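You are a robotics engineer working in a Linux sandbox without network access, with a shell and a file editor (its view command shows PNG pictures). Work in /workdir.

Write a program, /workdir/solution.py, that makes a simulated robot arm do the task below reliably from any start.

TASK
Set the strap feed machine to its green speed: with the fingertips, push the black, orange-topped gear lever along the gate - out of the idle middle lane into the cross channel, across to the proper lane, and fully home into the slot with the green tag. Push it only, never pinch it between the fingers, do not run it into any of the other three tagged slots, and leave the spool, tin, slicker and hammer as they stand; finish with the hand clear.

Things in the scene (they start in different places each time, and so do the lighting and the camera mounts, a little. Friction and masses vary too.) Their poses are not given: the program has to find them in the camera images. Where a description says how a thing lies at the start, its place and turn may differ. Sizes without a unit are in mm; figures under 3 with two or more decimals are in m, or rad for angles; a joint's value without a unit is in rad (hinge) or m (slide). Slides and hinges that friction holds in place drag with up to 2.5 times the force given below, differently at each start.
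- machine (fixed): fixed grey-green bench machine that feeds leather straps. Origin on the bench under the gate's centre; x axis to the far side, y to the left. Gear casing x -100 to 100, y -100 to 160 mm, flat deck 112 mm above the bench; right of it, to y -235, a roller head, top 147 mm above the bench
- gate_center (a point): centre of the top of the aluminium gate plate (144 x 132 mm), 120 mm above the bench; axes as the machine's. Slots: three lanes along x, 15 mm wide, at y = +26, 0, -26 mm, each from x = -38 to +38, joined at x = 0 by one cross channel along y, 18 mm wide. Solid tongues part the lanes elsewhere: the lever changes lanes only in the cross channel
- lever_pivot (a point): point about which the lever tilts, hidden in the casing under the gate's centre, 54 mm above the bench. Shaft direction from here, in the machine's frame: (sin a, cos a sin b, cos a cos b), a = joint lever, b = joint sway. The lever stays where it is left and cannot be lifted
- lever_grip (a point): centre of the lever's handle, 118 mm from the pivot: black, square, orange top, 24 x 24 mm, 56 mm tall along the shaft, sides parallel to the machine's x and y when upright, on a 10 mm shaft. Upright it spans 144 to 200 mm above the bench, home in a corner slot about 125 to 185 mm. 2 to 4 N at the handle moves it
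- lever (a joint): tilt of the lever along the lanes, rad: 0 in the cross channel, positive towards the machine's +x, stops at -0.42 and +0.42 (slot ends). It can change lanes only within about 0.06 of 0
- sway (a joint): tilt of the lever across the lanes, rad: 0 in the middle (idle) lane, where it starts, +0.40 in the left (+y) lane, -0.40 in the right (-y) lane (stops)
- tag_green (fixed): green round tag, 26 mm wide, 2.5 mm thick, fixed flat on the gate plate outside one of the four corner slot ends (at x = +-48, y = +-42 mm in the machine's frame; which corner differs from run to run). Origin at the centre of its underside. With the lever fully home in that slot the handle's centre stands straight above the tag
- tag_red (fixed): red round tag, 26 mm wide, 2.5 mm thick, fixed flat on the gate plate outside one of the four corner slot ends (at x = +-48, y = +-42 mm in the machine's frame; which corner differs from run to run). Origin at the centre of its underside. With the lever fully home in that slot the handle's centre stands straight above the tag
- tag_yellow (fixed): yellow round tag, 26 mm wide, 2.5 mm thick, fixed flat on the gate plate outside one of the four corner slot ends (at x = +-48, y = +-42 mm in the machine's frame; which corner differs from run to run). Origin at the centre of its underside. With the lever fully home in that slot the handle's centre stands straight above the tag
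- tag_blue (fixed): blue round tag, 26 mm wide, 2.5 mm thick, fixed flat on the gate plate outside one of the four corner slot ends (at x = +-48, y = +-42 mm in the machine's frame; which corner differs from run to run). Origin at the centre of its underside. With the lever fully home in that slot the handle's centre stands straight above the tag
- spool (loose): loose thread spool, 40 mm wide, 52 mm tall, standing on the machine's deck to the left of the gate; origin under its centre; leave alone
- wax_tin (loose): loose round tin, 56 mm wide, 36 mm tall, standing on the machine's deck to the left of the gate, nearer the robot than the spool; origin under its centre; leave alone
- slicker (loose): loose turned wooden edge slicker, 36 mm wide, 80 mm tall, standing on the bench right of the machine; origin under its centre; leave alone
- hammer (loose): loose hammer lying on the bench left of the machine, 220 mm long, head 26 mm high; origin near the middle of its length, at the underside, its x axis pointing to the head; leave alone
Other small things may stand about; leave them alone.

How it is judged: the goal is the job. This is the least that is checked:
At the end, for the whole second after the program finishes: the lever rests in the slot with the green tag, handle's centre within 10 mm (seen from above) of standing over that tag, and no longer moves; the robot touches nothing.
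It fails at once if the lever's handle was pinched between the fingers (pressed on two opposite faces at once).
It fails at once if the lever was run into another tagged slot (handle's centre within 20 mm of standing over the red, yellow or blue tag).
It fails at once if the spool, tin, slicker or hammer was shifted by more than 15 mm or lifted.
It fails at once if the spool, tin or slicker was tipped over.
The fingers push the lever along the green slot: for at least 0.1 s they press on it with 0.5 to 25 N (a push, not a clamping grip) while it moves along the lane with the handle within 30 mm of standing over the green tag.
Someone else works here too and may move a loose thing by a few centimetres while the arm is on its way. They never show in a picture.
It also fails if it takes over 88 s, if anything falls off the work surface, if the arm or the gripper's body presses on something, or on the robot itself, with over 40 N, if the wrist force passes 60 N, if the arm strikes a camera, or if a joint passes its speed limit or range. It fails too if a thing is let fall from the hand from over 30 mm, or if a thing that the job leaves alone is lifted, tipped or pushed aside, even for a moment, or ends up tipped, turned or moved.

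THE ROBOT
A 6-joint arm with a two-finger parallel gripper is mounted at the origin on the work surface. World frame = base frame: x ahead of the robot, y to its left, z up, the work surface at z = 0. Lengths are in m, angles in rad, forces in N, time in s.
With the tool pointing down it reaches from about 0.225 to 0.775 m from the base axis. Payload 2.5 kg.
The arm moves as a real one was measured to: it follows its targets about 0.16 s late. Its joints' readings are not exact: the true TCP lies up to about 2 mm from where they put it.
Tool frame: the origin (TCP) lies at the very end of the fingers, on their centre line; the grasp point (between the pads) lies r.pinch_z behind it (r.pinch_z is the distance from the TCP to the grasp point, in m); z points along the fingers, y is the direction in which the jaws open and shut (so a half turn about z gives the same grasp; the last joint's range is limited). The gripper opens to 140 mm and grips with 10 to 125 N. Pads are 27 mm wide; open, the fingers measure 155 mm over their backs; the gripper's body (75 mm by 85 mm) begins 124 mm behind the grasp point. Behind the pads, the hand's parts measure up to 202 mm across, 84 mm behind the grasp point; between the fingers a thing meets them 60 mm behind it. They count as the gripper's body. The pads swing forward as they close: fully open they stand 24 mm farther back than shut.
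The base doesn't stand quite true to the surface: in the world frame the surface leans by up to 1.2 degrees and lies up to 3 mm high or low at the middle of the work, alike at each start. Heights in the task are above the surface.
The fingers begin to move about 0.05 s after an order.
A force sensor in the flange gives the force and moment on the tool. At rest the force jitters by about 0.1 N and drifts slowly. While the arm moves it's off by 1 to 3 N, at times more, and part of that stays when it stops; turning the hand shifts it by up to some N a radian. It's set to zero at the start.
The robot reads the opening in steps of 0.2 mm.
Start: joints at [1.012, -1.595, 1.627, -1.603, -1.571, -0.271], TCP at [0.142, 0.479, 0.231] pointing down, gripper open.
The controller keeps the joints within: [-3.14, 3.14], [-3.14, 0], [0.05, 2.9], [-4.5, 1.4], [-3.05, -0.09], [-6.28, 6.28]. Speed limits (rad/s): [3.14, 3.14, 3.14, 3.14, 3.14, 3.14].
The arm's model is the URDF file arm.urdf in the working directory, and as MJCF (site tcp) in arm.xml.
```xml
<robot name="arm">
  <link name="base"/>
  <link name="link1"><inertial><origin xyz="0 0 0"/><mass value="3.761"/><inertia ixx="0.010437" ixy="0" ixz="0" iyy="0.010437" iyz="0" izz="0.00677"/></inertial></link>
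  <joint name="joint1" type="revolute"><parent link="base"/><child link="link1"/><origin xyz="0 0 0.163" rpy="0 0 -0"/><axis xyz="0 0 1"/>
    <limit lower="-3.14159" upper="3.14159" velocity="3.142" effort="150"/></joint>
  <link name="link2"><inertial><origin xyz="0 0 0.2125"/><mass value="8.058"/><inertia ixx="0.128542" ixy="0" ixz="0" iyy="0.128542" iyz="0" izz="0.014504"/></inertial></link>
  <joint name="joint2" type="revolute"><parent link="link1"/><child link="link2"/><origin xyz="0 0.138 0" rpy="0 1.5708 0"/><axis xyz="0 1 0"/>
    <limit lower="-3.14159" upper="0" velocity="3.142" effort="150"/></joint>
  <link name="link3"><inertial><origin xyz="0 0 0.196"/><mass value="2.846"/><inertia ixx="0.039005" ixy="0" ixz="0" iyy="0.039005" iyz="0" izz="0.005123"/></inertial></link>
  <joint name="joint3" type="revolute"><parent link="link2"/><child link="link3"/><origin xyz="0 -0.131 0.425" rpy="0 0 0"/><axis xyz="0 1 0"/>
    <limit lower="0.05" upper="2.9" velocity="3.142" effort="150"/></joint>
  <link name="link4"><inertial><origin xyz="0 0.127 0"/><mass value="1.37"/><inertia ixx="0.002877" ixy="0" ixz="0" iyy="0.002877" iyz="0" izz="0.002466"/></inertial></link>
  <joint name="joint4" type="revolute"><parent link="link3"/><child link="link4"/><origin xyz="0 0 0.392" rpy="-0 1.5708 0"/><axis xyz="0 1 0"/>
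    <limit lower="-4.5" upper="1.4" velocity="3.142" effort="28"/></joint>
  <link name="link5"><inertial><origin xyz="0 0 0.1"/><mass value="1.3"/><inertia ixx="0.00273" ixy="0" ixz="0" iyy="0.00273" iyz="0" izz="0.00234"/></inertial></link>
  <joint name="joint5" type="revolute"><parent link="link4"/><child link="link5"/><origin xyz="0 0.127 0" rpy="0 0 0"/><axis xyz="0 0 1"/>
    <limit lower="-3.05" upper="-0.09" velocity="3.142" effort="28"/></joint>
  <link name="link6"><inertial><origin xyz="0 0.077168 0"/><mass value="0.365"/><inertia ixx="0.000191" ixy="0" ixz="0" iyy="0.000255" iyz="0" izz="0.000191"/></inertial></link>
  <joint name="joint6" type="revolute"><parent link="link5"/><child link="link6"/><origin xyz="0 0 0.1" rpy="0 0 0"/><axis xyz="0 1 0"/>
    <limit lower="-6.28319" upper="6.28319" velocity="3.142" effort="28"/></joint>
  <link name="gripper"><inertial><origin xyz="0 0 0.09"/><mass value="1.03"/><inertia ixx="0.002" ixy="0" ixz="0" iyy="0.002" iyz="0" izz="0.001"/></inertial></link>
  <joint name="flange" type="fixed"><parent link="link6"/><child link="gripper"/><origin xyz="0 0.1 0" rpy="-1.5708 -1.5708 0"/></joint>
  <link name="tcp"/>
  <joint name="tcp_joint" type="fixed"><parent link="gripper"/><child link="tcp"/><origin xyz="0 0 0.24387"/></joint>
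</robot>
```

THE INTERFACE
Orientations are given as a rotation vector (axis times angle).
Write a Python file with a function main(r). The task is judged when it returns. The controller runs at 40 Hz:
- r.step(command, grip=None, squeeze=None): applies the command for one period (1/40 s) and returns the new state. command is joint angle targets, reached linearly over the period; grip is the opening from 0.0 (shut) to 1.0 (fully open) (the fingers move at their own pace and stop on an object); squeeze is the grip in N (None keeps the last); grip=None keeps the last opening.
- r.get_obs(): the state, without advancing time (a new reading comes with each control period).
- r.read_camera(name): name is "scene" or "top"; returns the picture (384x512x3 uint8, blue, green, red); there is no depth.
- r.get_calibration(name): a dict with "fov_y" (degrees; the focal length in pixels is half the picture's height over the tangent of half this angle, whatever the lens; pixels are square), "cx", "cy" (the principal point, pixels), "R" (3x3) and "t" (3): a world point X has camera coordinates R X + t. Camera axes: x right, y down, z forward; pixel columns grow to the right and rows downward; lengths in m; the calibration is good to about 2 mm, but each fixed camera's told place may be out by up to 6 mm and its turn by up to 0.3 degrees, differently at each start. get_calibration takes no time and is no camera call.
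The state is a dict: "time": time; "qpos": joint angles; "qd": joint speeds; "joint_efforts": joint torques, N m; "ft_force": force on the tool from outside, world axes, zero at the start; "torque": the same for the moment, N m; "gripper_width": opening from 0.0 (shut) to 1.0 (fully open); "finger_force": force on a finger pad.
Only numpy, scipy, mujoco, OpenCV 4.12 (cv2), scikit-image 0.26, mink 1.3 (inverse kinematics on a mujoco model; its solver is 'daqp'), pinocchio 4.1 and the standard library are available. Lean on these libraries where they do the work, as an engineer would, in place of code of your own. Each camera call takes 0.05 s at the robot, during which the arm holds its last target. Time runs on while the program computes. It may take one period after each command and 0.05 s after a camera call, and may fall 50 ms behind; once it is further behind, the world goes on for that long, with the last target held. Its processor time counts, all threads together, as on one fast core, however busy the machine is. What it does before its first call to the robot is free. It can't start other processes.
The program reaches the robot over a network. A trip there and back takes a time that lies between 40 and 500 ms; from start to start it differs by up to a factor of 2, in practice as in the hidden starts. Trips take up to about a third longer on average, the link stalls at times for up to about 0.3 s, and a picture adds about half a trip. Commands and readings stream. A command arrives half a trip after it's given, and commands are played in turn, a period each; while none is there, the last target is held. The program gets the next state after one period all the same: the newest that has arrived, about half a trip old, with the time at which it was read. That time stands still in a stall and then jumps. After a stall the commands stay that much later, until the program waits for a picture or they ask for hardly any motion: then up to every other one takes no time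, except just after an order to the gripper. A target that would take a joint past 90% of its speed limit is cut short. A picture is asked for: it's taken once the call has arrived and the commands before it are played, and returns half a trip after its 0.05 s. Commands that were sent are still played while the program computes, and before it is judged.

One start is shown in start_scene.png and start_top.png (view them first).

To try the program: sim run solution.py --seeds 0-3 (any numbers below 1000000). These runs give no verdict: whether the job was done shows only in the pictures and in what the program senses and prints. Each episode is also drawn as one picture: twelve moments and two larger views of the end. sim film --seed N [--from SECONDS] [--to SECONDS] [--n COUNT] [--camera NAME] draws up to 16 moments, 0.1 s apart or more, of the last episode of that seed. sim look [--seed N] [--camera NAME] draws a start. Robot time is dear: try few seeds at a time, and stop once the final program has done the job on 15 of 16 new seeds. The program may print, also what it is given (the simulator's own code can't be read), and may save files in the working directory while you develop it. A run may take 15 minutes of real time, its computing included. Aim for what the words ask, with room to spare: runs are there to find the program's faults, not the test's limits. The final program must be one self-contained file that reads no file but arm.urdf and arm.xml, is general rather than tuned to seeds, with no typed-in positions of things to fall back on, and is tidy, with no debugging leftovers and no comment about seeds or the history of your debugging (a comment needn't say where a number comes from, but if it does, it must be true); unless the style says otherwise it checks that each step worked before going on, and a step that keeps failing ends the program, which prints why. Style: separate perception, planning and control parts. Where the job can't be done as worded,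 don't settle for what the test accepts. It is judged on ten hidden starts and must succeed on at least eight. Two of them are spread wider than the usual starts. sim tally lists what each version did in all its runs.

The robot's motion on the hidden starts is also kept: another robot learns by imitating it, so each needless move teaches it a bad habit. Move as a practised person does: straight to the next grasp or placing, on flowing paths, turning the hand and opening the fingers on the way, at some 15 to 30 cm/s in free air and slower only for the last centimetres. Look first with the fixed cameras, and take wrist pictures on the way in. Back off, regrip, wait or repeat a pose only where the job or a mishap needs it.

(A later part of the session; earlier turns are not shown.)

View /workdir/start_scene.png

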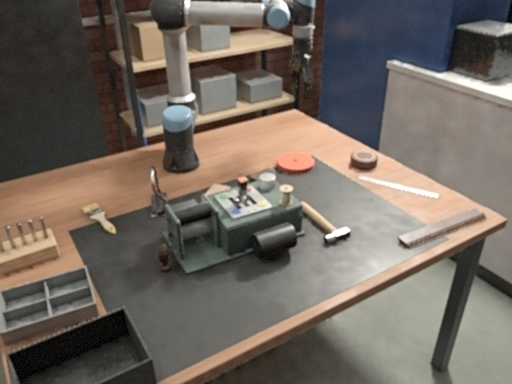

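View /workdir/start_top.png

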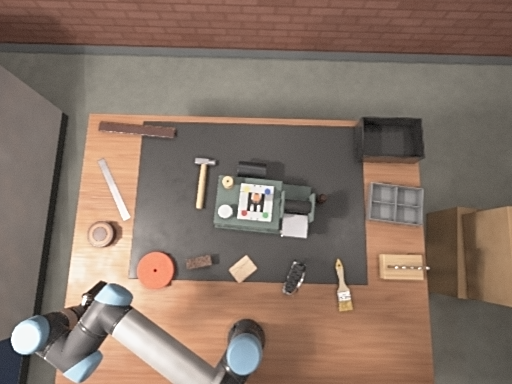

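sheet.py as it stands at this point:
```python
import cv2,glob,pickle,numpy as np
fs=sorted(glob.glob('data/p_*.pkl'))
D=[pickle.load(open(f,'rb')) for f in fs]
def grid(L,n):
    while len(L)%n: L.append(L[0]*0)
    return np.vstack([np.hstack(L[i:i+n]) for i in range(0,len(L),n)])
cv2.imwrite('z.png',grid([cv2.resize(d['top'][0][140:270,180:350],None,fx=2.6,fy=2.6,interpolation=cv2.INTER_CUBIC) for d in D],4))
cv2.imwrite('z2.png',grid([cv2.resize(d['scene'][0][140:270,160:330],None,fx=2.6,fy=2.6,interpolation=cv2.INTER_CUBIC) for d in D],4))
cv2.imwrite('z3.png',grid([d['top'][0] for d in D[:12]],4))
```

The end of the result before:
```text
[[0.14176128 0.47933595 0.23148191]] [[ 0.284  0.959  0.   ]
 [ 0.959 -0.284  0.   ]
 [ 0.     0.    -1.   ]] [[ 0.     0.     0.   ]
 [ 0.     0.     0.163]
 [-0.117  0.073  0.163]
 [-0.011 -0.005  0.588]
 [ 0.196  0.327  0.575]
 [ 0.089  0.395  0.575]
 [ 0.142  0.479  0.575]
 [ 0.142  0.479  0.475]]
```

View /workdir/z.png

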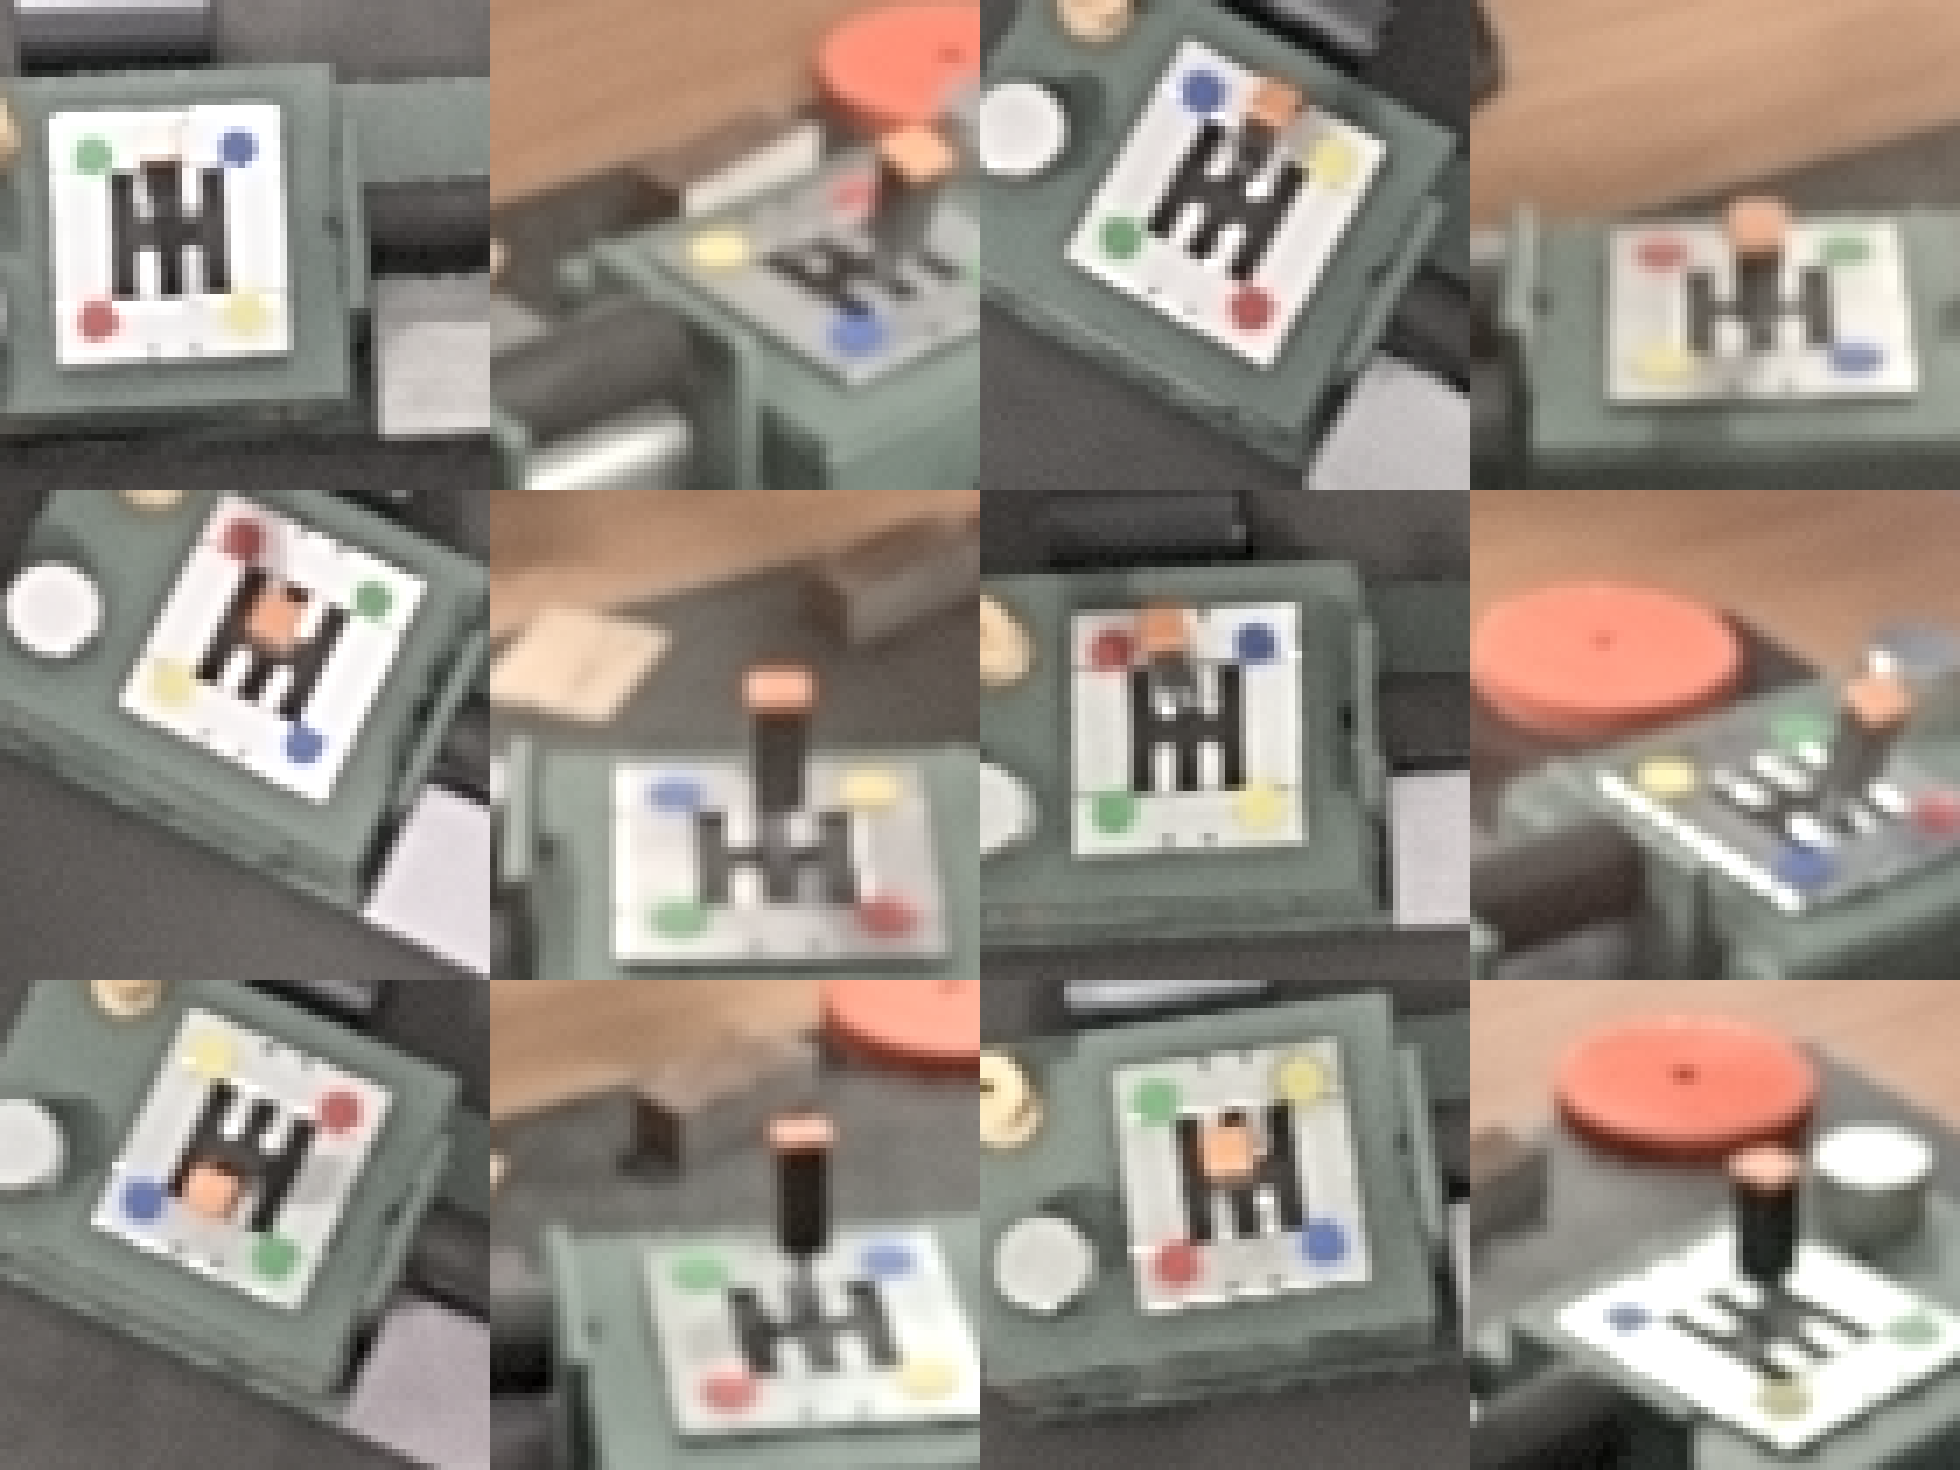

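```bash
cd /workdir; cat > part_head.py <<'E'
"""Push the strap feed machine's gear lever through its gate into the green slot.

The shut fingers act as one blunt pusher, so the handle can never be pinched. The fixed
cameras find the gate, the green tag and the lever; the wrist force tells when the
fingers meet the handle and when the lever meets its stops.
"""
from dataclasses import dataclass

import cv2
import mink
import mujoco
import numpy as np
from scipy.interpolate import BSpline
from scipy.optimize import least_squares
from scipy.spatial.transform import Rotation

cv2.setNumThreads(1)

# The machine, in its own frame (m, rad).
PLATE_Z = 0.120
PLATE_HALF = (0.072, 0.066)
LANE_YS, LANE_HALF = (-0.026, 0.0, 0.026), (0.038, 0.0075)
CHANNEL_HALF = (0.009, 0.0335)
TAG_XY, TAG_RADIUS, TAG_Z = (0.048, 0.042), 0.013, 0.1225
CORNERS = ((1, 1), (1, -1), (-1, 1), (-1, -1))
PIVOT = np.array([0.0, 0.0, 0.054])
HANDLE_BOTTOM, HANDLE_CENTRE, HANDLE_TOP, HANDLE_HALF = 0.090, 0.118, 0.146, 0.012
SHAFT_HALF, CAP_THICKNESS = 0.005, 0.004
LEVER_STOP, SWAY_STOP = 0.42, 0.40


class Failure(Exception):
    """The job cannot go on; the message says why."""


def lever_axes(lever, sway):
    """The handle's axes in the machine's frame, as columns; the third is the shaft."""
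    ca, sa, cb, sb = np.cos(lever), np.sin(lever), np.cos(sway), np.sin(sway)
    return np.array([[ca, 0.0, sa], [-sa * sb, cb, ca * sb], [-sa * cb, -sb, ca * cb]])


@dataclass
class Frame:
    """The machine's frame in the world."""
    origin: np.ndarray
    yaw: float

    @property
    def axes(self):
        c, s = np.cos(self.yaw), np.sin(self.yaw)
        return np.array([[c, -s, 0.0], [s, c, 0.0], [0.0, 0.0, 1.0]])

    def to_world(self, points):
        return np.asarray(points) @ self.axes.T + self.origin

    def to_local(self, points):
        return (np.asarray(points) - self.origin) @ self.axes


E
cat > part_perc.py <<'E'
# ---------------------------------------------------------------------------- perception

SEARCH_X, SEARCH_Y, SEARCH_CELL = (0.20, 0.90), (-0.55, 0.55), 0.004
SEARCH_YAWS = np.radians(np.arange(-72, 73, 6))
EDGE_BLUR = 0.8        # px
CAMERA_ERROR = 0.004   # m, at the machine
BENCH_ERROR = 0.003    # m


class View:
    """One picture with its camera."""

    def __init__(self, image, calibration):
        self.image = image
        self.focal = image.shape[0] / 2 / np.tan(np.radians(calibration["fov_y"]) / 2)
        self.centre = np.array([calibration["cx"], calibration["cy"]])
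        self.R, self.t = np.asarray(calibration["R"]), np.asarray(calibration["t"])
        self.position = -self.R.T @ self.t

    def project(self, points):
        p = points @ self.R.T + self.t
        return p[..., :2] / p[..., 2:] * self.focal + self.centre


def rectangle(x, y, half, z):
    return np.array([[x + i * half[0], y + j * half[1], z]
                     for i, j in ((1, 1), (-1, 1), (-1, -1), (1, -1))])


def gate_shapes():
    """Outlines on the gate in painting order, grouped by colour: plate, slots, tags."""
    turn = np.linspace(0, 2 * np.pi, 10, endpoint=False)
    disc = 1.03 * TAG_RADIUS * np.c_[np.cos(turn), np.sin(turn), 0 * turn]
    slots = [rectangle(0, y, LANE_HALF, PLATE_Z) for y in LANE_YS]
    slots.append(rectangle(0, 0, CHANNEL_HALF, PLATE_Z))
    tags = [[disc + (i * TAG_XY[0], j * TAG_XY[1], TAG_Z)] for i, j in CORNERS]
    return [[rectangle(0, 0, PLATE_HALF, PLATE_Z)], slots] + tags


def lever_shapes(lever, sway):
    """Boxes of the lever in painting order, grouped by colour: shaft, handle, cap."""
    axes = lever_axes(lever, sway)
    parts = ((SHAFT_HALF, (PLATE_Z - PIVOT[2]) / axes[2, 2], HANDLE_BOTTOM),
             (HANDLE_HALF, HANDLE_BOTTOM, HANDLE_TOP - CAP_THICKNESS),
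             (HANDLE_HALF, HANDLE_TOP - CAP_THICKNESS, HANDLE_TOP))
    return [[np.vstack([rectangle(0, 0, (half, half), s) for s in ends]) @ axes.T + PIVOT]
            for half, *ends in parts]


GATE_SHAPES = gate_shapes()
FIRST_TAG = 2


class Patch:
    """The pixels round the gate in one view, compared with a painting of the model.

    The painting's colours are solved for, so the lighting does not matter.
    """

    def __init__(self, view, frame):
        self.view, self.frame = view, frame
        rim = rectangle(0, 0, np.add(PLATE_HALF, 0.012), PLATE_Z)
        sweep = rectangle(0, 0, (0.072, 0.068), PIVOT[2] + HANDLE_TOP)
        mask = np.zeros(view.image.shape[:2], np.uint8)
        outline = view.project(frame.to_world(np.vstack([rim, sweep])))
        cv2.fillConvexPoly(mask, cv2.convexHull(np.int32(outline.round())), 1)
        rows, cols = np.nonzero(mask)
        if len(rows) < 500:
            raise Failure("the gate is out of a camera's sight")
        self.pixels = np.float32([cols, rows, np.ones(len(rows))])
        self.colours = np.float32(view.image[rows, cols])
        self.around = np.zeros_like(self.colours)
        self.gate = None

    def cover(self, points, frame):
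        """How much of each pixel a convex shape covers."""
        hull = cv2.convexHull(np.float32(self.view.project(frame.to_world(points))))[:, 0]
        edges = np.roll(hull, -1, axis=0) - hull
        normals = edges[:, ::-1] * np.float32([-1, 1]) / (np.hypot(*edges.T)[:, None] + 1e-6)
        depth = (np.c_[normals, -(normals * hull).sum(1)] @ self.pixels).min(0)
        return 0.5 + 0.5 * np.tanh(depth / np.float32(EDGE_BLUR))

    def paint(self, layers, groups, frame):
        """Lay groups of shapes over the layers; a layer is one colour's share of each pixel."""
        for group in groups:
            cover = np.max([self.cover(shape, frame) for shape in group], axis=0)
            layers = np.vstack([layers * (1 - cover), cover])
        return layers

    def paint_gate(self, frame):
        return self.paint(np.ones((1, len(self.colours)), np.float32), GATE_SHAPES, frame)

    def compare(self, layers):
        """The colours of the layers that explain the pixels best, and what is left over."""
        target = self.colours - layers[0][:, None] * self.around
        palette = np.linalg.solve(layers @ layers.T + 1e-2 * np.eye(len(layers)), layers @ target)
        return palette, target - layers.T @ np.float32(palette)
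E
```

```bash
cd /workdir; python - <<'E'
s=open('part_perc.py').read()
s=s[:s.index('class Patch:')]
s+='''class Patch:
    """The pixels round the gate in one view, compared with a painting of the model.

    The painting's colours are solved for, so the lighting does not matter.
    """

    def __init__(self, view, frame, with_sweep=False):
        region = rectangle(0, 0, np.add(PLATE_HALF, 0.010), PLATE_Z)
        if with_sweep:
            region = np.vstack([region, rectangle(0, 0, PLATE_HALF, PIVOT[2] + HANDLE_TOP)])
        mask = np.zeros(view.image.shape[:2], np.uint8)
        outline = view.project(frame.to_world(region))
        cv2.fillConvexPoly(mask, cv2.convexHull(np.int32(outline.round())), 1)
        rows, cols = np.nonzero(mask)
        if len(rows) < 500:
            raise Failure("the gate is out of a camera's sight")
        self.view = view
        self.pixels = np.float32([cols, rows, np.ones(len(rows))])
        self.colours = np.float32(view.image[rows, cols])
        self.backdrop = np.zeros_like(self.colours)
        if with_sweep:
            crop = view.image[rows.min():rows.max() + 1, cols.min():cols.max() + 1]
            self.backdrop += cv2.medianBlur(crop, 17)[rows - rows.min(), cols - cols.min()]

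    def cover(self, points, frame):
        """How much of each pixel a convex shape covers."""
        hull = cv2.convexHull(np.float32(self.view.project(frame.to_world(points))))[:, 0]
        edges = np.concatenate([hull[1:], hull[:1]]) - hull
        normals = edges[:, ::-1] * np.float32([-1, 1]) / (np.hypot(*edges.T)[:, None] + 1e-6)
        lines = np.column_stack([normals, -(normals * hull).sum(1)])
        return 0.5 + 0.5 * np.tanh((lines @ self.pixels).min(0) / EDGE_BLUR)

    def paint(self, groups, frame, layers=None):
        """Lay groups of shapes over the layers; a layer is one colour's share of each pixel."""
        if layers is None:
            layers = np.ones((1, len(self.colours)), np.float32)
        for group in groups:
            cover = np.max([self.cover(shape, frame) for shape in group], axis=0)
            layers = np.vstack([layers * (1 - cover), cover])
        return layers

    def compare(self, layers):
        """The colours of the layers that explain the pixels best, and what is left over."""
        target = self.colours - layers[0][:, None] * self.backdrop
        palette = np.linalg.solve(layers @ layers.T + 0.01 * np.eye(len(layers)), layers @ target)
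        return palette, target - layers.T @ np.float32(palette)


def contrast_features(image):
    """Whiteness and colourfulness: the plate is white, its tags coloured, its slots neither."""
    channels = cv2.split(np.float32(image))
    low, high = np.minimum.reduce(channels), np.maximum.reduce(channels)
    return cv2.merge([low, high - low])


def gate_templates():
    """The gate's contrast features as seen from straight above, for each yaw searched."""
    fine, cells, templates = 4, 45, []
    colours = [(220, 220, 220), (50, 50, 50)] + [(90, 90, 190)] * len(CORNERS)
    for yaw in SEARCH_YAWS:
        image = np.full((cells * fine, cells * fine, 3), (110, 125, 110), np.uint8)
        for group, colour in zip(GATE_SHAPES, colours):
            for shape in group:
                xy = Frame(np.zeros(3), yaw).to_world(shape)[:, :2] / SEARCH_CELL + cells / 2
                cv2.fillConvexPoly(image, np.int32(xy * fine), colour)
        image = cv2.resize(image, (cells, cells), interpolation=cv2.INTER_AREA)
        templates.append(contrast_features(image))
    return templates


GATE_TEMPLATES = gate_templates()


def search_gate(view, low, high, yaw_indices):
    """Rough machine frame: the best template match in the picture laid flat at plate height."""
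    xs, ys = (np.arange(a, b, SEARCH_CELL) for a, b in zip(low, high))
    grid = np.stack([*np.meshgrid(xs, ys), np.full((len(ys), len(xs)), PLATE_Z)], axis=-1)
    flat = cv2.remap(view.image, np.float32(view.project(grid)), None, cv2.INTER_LINEAR)
    features = contrast_features(flat)
    matches = []
    for i in yaw_indices:
        scores = cv2.matchTemplate(features, GATE_TEMPLATES[i], cv2.TM_CCOEFF_NORMED)
        _, score, _, place = cv2.minMaxLoc(scores)
        matches.append((score, place, i))
    score, (col, row), i = max(matches)
    middle = len(GATE_TEMPLATES[i]) // 2
    return Frame(np.array([xs[col + middle], ys[row + middle], 0.0]), SEARCH_YAWS[i]), score


def fit_gate(view, frame, lever=None):
    """Refine the machine frame as this view sees it; also the colours found in the model."""
    patch = Patch(view, frame)
    groups = GATE_SHAPES + (lever_shapes(*lever) if lever else [])

    def moved(p):
        return Frame(frame.origin + 0.001 * np.array([p[0], p[1], 0.0]), frame.yaw + 0.015 * p[2])

    def residual(p):
        left = patch.compare(patch.paint(groups, moved(p)))[1].ravel()
        return np.float64(left / np.sqrt(1 + np.abs(left) / 30))

    def jacobian(p):
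        here = residual(p)
        return np.column_stack([(residual(p + 0.2 * e) - here) / 0.2 for e in np.eye(3)])

    best = moved(least_squares(residual, np.zeros(3), jacobian, method="lm", max_nfev=4).x)
    return best, patch.compare(patch.paint(groups, best))[0][1:]


def fit_lever(views, frames, candidates):
    """The (lever, sway) among the candidates that explains all the views best."""
    costs = np.zeros(len(candidates))
    for view, frame in zip(views, frames):
        patch = Patch(view, frame, with_sweep=True)
        gate = patch.paint(GATE_SHAPES, frame)
        for i, pose in enumerate(candidates):
            left = patch.compare(patch.paint(lever_shapes(*pose), frame, gate))[1]
            costs[i] += np.sqrt(np.einsum("ij,ij->i", left, left) + 400).sum()
    return tuple(candidates[int(np.argmin(costs))]), costs


def triangulate(views, frames):
    """One machine frame from each camera's own, given that the machine stands on the bench."""
    up = np.array([0.0, 0.0, 1.0])
    normal, rhs = np.outer(up, up) / BENCH_ERROR ** 2, up * PLATE_Z / BENCH_ERROR ** 2
    for view, frame in zip(views, frames):
        centre = frame.origin + up * PLATE_Z
        ray = (centre - view.position) / np.linalg.norm(centre - view.position)
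        across = (np.eye(3) - np.outer(ray, ray)) / CAMERA_ERROR ** 2
        normal, rhs = normal + across, rhs + across @ centre
    return Frame(np.linalg.solve(normal, rhs) - up * PLATE_Z, frames[0].yaw)
'''
open('part_perc.py','w').write(s)
E
cat > t1.py <<'E'
import os; os.environ['OPENBLAS_NUM_THREADS']='1'
exec(open('part_head.py').read()+open('part_perc.py').read())
import glob,pickle,time
np.set_printoptions(precision=1,suppress=True,linewidth=200)
L=[]
for f in sorted(glob.glob('data/p_*.pkl')):
    d=pickle.load(open(f,'rb')); V=[View(*d[n]) for n in('top','scene')]
    t0=time.process_time()
    f0,s0=search_gate(V[0],(.2,-.55),(.9,.55),range(len(SEARCH_YAWS)))
    t1=time.process_time()
    f0,_=fit_gate(V[0],f0)
    f1,s1=search_gate(V[1],f0.origin[:2]-.125,f0.origin[:2]+.125,[np.argmin(abs(SEARCH_YAWS-f0.yaw))])
    f1,_=fit_gate(V[1],Frame(f1.origin,f0.yaw))
    t2=time.process_time()
    C=[(a,0.) for a in np.arange(-.42,.43,.03)]
    l,c=fit_lever(V,[f0,f1],C)
    t3=time.process_time()
    (g0,p0),(g1,p1)=fit_gate(V[0],f0,l),fit_gate(V[1],f1,l)
    t4=time.process_time()
    C=[(a,0.) for a in np.arange(-.44,.45,.01)]
    la=fit_lever(V[:1],[g0],C)[0][0];lb=fit_lever(V[1:],[g1],C)[0][0];l=fit_lever(V,[g0,g1],C)[0]
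    F=triangulate(V,[g0,g1])
    print('%.2f %.2f'%(s0,s1),g0.origin[:2]*1e3,(g0.origin-f0.origin)[:2]*1e3,(g1.origin-g0.origin)[:2]*1e3,(F.origin-g0.origin)*1e3,'yaw %.1f %.1f'%(np.degrees(g0.yaw),np.degrees(g1.yaw-g0.yaw)),'a %.2f %.2f %.2f'%(la,lb,l[0]),np.diff([t0,t1,t2,t3,t4])*1e3, (p0[2:6,1]-p0[2:6,[0,2]].max(1)))
    for v,g in zip(V,(g0,g1)):
        c=v.project(g.to_world([0,0,.14])).astype(int);K=5
        im=cv2.resize(v.image[c[1]-35:c[1]+35,c[0]-35:c[0]+35],None,fx=K,fy=K,interpolation=cv2.INTER_CUBIC)
        for gr in GATE_SHAPES+lever_shapes(*l)[1:]:
            for sh in gr:
                h=cv2.convexHull(np.int32((v.project(g.to_world(sh))-c+35+.5)*K));cv2.polylines(im,[h],True,(255,0,255),1)
        L.append(im)
while len(L)%6:L.append(L[0]*0)
cv2.imwrite('z.png',np.vstack([np.hstack(L[i:i+6]) for i in range(0,len(L),6)]))
E
python t1.py
```

View /workdir/z.png

```text
0.78 0.62 [626.4 158.8] [ 0.4 -0.1] [ 16. -13.] [ 2.8 -1.9 -3.1] yaw 9.6 -0.6 a -0.03 -0.03 -0.03 [103.7  22.7  18.2  26. ] [ 41.3  -9.8 -80.2 -47.8]
0.79 0.67 [521.7 -39. ] [ 0.1 -0. ] [-6.7  5.4] [-0.9  1.3  1.3] yaw -28.4 -0.5 a 0.36 0.34 0.35 [98.2 21.5 17.3 25.4] [-43.4 -11.4  31.3 -72. ]
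0.73 0.51 [564.9  19.3] [0.1 0. ] [-6.9  2.1] [-1.5 -0.2  1.1] yaw -11.2 -0.3 a 0.31 0.28 0.29 [100.6  23.8  17.6  24.3] [-37.9  22.4 -67.3 -21.1]
0.79 0.52 [564.2 -38.9] [ 0. -0.] [10.5 -1.8] [ 2.4  0.7 -1.6] yaw 23.3 -0.1 a 0.19 0.18 0.18 [98.8 22.  17.9 26. ] [-67.4 -36.5  40.5 -23.1]
0.79 0.63 [641.6 -66.2] [ 0.3 -0. ] [-1.4 -1.5] [-0.6 -0.8  0.1] yaw -27.5 0.2 a -0.01 -0.04 -0.03 [103.6  21.8  17.4  25.7] [-64.3  25.6 -11.8 -36.9]
0.82 0.72 [648.8  26.5] [0. 0.] [ 5.7 -5.6] [ 0.8 -1.3 -1.2] yaw -24.3 0.5 a -0.27 -0.32 -0.29 [101.5  23.1  18.4  23.1] [-10.9 -74.  -46.7  39.2]
0.79 0.70 [636.5  54.4] [-0.1  0.1] [ 0.9 -5.7] [-0.6 -2.1 -0.5] yaw -16.9 0.0 a 0.32 0.31 0.32 [98.9 22.  17.5 22.6] [-33.7  34.1 -16.1 -73.7]
0.84 0.54 [562.3  99.5] [-0.2  0.2] [-0.1  7.4] [1.2 2.8 0.4] yaw 4.8 -1.8 a 0.28 0.27 0.27 [100.7  21.6  17.8  25.8] [ 29.5 -34.7 -63.1  -8.2]
0.79 0.66 [604.   13.5] [-0.1 -0. ] [-5.  -1.2] [-1.6 -1.2  0.6] yaw -0.2 -0.6 a -0.29 -0.36 -0.36 [102.4  21.9  18.4  26. ] [-37.8 -69.4 -22.2  38.1]
0.76 0.41 [591.4 251.5] [0.  0.1] [ 23.7 -14.8] [ 4.5 -0.5 -4.1] yaw 4.0 0.4 a 0.29 0.29 0.29 [107.6  21.1  16.9  21.9] [-68.6 -33.   39.9 -10. ]
0.82 0.69 [563.1 -94.9] [ 0. -0.] [12.1  1.6] [ 3.2  2.3 -1.5] yaw -14.0 -0.4 a -0.08 -0.15 -0.10 [99.2 21.5 18.2 27.2] [-70.6 -34.5  28.8  -5.4]
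0.78 0.54 [620.4  48.6] [0.1 0. ] [  6.7 -12.4] [ 0.1 -3.8 -1.8] yaw -24.3 1.0 a 0.33 0.33 0.33 [105.1  23.1  19.6  27.3] [ -9.3 -60.7  38.4 -44.7]
0.78 0.68 [491.2  47.7] [-0.1  0.3] [ 19.3 -13.2] [ 2.5 -2.3 -3.3] yaw -9.8 -0.1 a -0.43 -0.28 -0.30 [101.5  21.1  17.7  26.3] [-63.8  -8.  -30.6  35.1]
0.82 0.58 [567.1 158.4] [0. 0.] [  4.7 -10.4] [-0.4 -3.  -1.2] yaw -6.5 -0.2 a -0.34 -0.44 -0.44 [101.9  22.5  19.   23.5] [-35.4  30.4  -9.6 -50.3]
```

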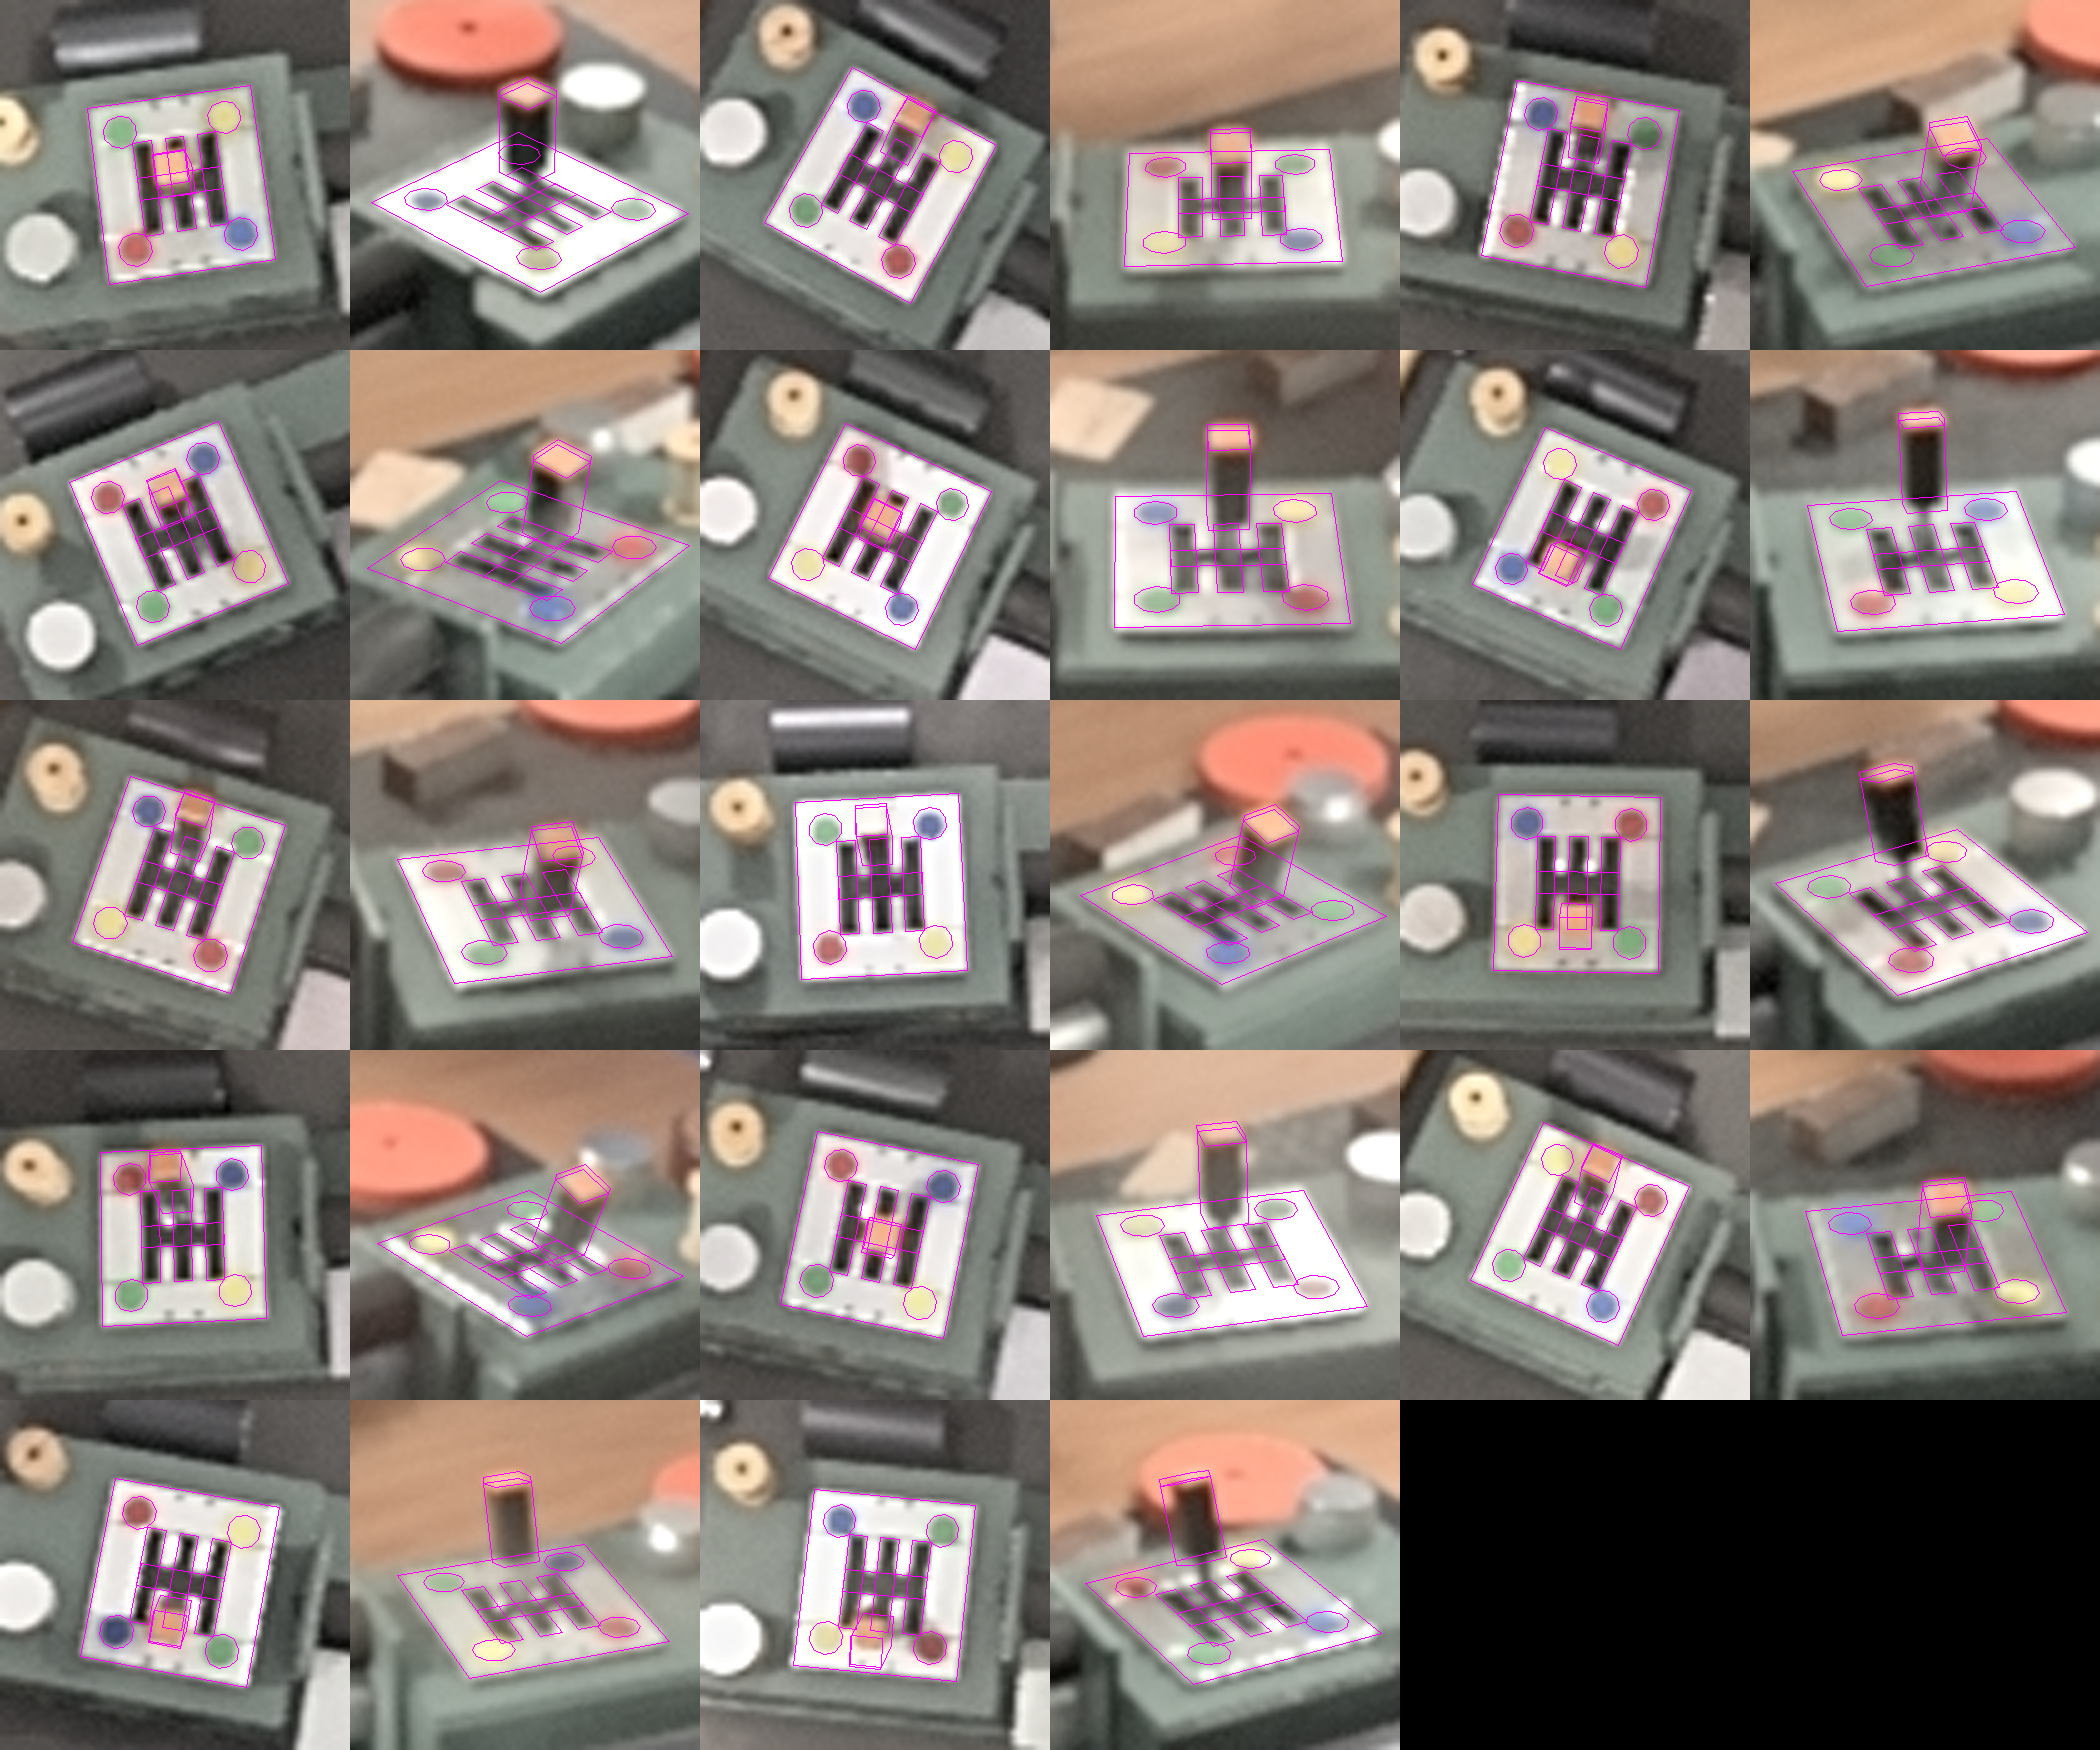

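```bash
cd /workdir; python - <<'E'
s=open('part_perc.py').read()
s=s.replace('''        self.colours = np.float32(view.image[rows, cols])
''','''        self.colours = light(view.image[rows, cols])
''').replace('''self.backdrop += cv2.medianBlur(crop, 17)[rows - rows.min(), cols - cols.min()]''','''self.backdrop = light(cv2.medianBlur(crop, 17)[rows - rows.min(), cols - cols.min()])''')
s=s.replace('''        palette = np.linalg.solve(layers @ layers.T + 0.01 * np.eye(len(layers)), layers @ target)
''','''        gram, rhs = layers @ layers.T, layers @ target
        ridge = np.full(len(layers), 0.01)
        brightness = np.linalg.solve(gram + np.diag(ridge), rhs[:, :1])
        ridge[GREY_LAYERS] = 1e4
        palette = np.hstack([brightness, np.linalg.solve(gram + np.diag(ridge), rhs[:, 1:])])
''').replace('''FIRST_TAG = 2
''','''TAG_LAYERS, GREY_LAYERS, CAP_LAYER = slice(3, 7), slice(7, 9), 9
OPPONENT = np.float32([[0.58, 0.58, 0.58], [0.0, -0.71, 0.71], [-0.82, 0.41, 0.41]])
GAMMA=2.2
CW=1


def light(bgr):
    """Pixel values as amounts of light: brightness, red against green, yellow against blue."""
    return 255 * (np.float32(bgr) / 255) ** GAMMA @ OPPONENT.T*np.float32([1,CW,CW])
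''').replace("best))[0][1:]","best))[0]")
open('part_perc.py','w').write(s)
E
cat > t2.py <<'E'
import os; os.environ['OPENBLAS_NUM_THREADS']='1'
exec(open('part_head.py').read()+open('part_perc.py').read())
import glob,pickle,time
np.set_printoptions(precision=2,suppress=True,linewidth=200)
S=[]
for f in sorted(glob.glob('data/p_*.pkl')):
    d=pickle.load(open(f,'rb')); V=[View(*d[n]) for n in('top','scene')]
    f0,s0=search_gate(V[0],(.2,-.55),(.9,.55),range(len(SEARCH_YAWS)))
    f0,_=fit_gate(V[0],f0)
    f1,s1=search_gate(V[1],f0.origin[:2]-.125,f0.origin[:2]+.125,[np.argmin(abs(SEARCH_YAWS-f0.yaw))])
    S.append((V,f0,Frame(f1.origin,f0.yaw)))
for GAMMA,CW,CAP_THICKNESS in [(1,1,.004),(1,2.5,.004),(2.2,1,.004),(2.2,2.5,.004),(1.5,2.5,.004),(1.5,2.5,.002),(1.5,2.5,.007),(1.5,4,.004)]:
  o=[]
  for V,f0,f1 in S:
    f0,_=fit_gate(V[0],f0);f1,_=fit_gate(V[1],f1)
    l,c=fit_lever(V,[f0,f1],[(a,0.) for a in np.arange(-.42,.43,.03)])
    (g0,p0),(g1,p1)=fit_gate(V[0],f0,l),fit_gate(V[1],f1,l)
    C=[(a,0.) for a in np.arange(-.44,.45,.01)]
    (la,ca),(lb,cb)=fit_lever(V[:1],[g0],C),fit_lever(V[1:],[g1],C)
    o.append([la[0],lb[0],C[np.argmin(ca+cb)][0],ca.min(),cb.min(),*(g1.origin-g0.origin)[:2]*1e3])
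  o=np.array(o);print(GAMMA,CW,CAP_THICKNESS,o[:,3:].mean(0));print(o[:,:3].T)
E
python t2.py
```

```text
1 1 0.004 [ 56967.76 100870.74      5.63     -4.45]
[[-0.03  0.36  0.31  0.19 -0.01 -0.27  0.32  0.28 -0.29  0.29 -0.08  0.33 -0.3  -0.34]
 [-0.03  0.35  0.28  0.18 -0.04 -0.32  0.31  0.27 -0.36  0.29 -0.15  0.33 -0.28 -0.44]
 [-0.03  0.35  0.29  0.18 -0.03 -0.29  0.32  0.27 -0.35  0.29 -0.1   0.33 -0.29 -0.44]]
1 2.5 0.004 [ 59622.98 108551.01      5.4      -4.39]
[[-0.03  0.36  0.3   0.18 -0.02 -0.27  0.32  0.28 -0.29  0.29 -0.08  0.32 -0.29 -0.33]
 [-0.03  0.35  0.29  0.18 -0.04 -0.32  0.32  0.28 -0.36  0.3  -0.14  0.33 -0.26 -0.43]
 [-0.03  0.36  0.3   0.18 -0.02 -0.28  0.32  0.28 -0.31  0.29 -0.09  0.33 -0.29 -0.34]]
2.2 1 0.004 [ 68250.18 115072.36      5.54     -4.45]
[[-0.03  0.36  0.31  0.19 -0.02 -0.27  0.32  0.28 -0.29  0.29 -0.09  0.33 -0.3  -0.33]
 [-0.03  0.34  0.29  0.18 -0.04 -0.33  0.31  0.27 -0.36  0.29 -0.16  0.33 -0.28 -0.44]
 [-0.03  0.35  0.29  0.18 -0.03 -0.29  0.32  0.27 -0.34  0.29 -0.11  0.33 -0.3  -0.44]]
2.2 2.5 0.004 [ 73241.84 126768.26      5.15     -4.37]
[[-0.03  0.36  0.31  0.19 -0.02 -0.28  0.32  0.28 -0.29  0.29 -0.09  0.32 -0.29 -0.34]
 [-0.04  0.35  0.29  0.18 -0.03 -0.33  0.32  0.27 -0.35  0.29 -0.15  0.33 -0.27 -0.42]
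 [-0.03  0.35  0.3   0.19 -0.02 -0.28  0.32  0.27 -0.3   0.29 -0.09  0.33 -0.29 -0.35]]
1.5 2.5 0.004 [ 66528.96 120130.55      5.31     -4.39]
[[-0.03  0.36  0.31  0.19 -0.02 -0.27  0.32  0.28 -0.29  0.29 -0.09  0.32 -0.29 -0.33]
 [-0.03  0.35  0.29  0.18 -0.04 -0.32  0.32  0.27 -0.35  0.29 -0.14  0.33 -0.26 -0.43]
 [-0.03  0.36  0.3   0.18 -0.02 -0.28  0.32  0.27 -0.31  0.29 -0.09  0.33 -0.29 -0.35]]
1.5 2.5 0.002 [ 66529.34 120639.22      5.41     -4.42]
[[-0.03  0.35  0.3   0.18 -0.02 -0.27  0.32  0.27 -0.29  0.29 -0.09  0.32 -0.29 -0.33]
 [-0.02  0.36  0.3   0.19 -0.02 -0.29  0.32  0.28 -0.34  0.3  -0.12  0.33 -0.25 -0.42]
 [-0.03  0.36  0.3   0.19 -0.02 -0.27  0.32  0.28 -0.3   0.29 -0.09  0.33 -0.28 -0.34]]
1.5 2.5 0.007 [ 66517.28 119997.54      5.19     -4.35]
[[-0.03  0.37  0.31  0.19 -0.02 -0.27  0.33  0.29 -0.29  0.3  -0.08  0.33 -0.3  -0.34]
 [-0.05  0.34  0.28  0.18 -0.05 -0.37  0.31  0.26 -0.37  0.29 -0.18  0.32 -0.31 -0.43]
 [-0.03  0.35  0.29  0.18 -0.03 -0.29  0.32  0.27 -0.33  0.29 -0.09  0.33 -0.3  -0.36]]
1.5 4 0.004 [ 71784.01 134097.82      5.14     -4.32]
[[-0.03  0.36  0.3   0.19 -0.02 -0.27  0.32  0.28 -0.29  0.29 -0.09  0.32 -0.29 -0.33]
 [-0.03  0.36  0.3   0.19 -0.03 -0.31  0.32  0.28 -0.34  0.3  -0.13  0.33 -0.25 -0.42]
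 [-0.03  0.36  0.3   0.19 -0.02 -0.28  0.32  0.28 -0.3   0.3  -0.09  0.33 -0.29 -0.34]]
```

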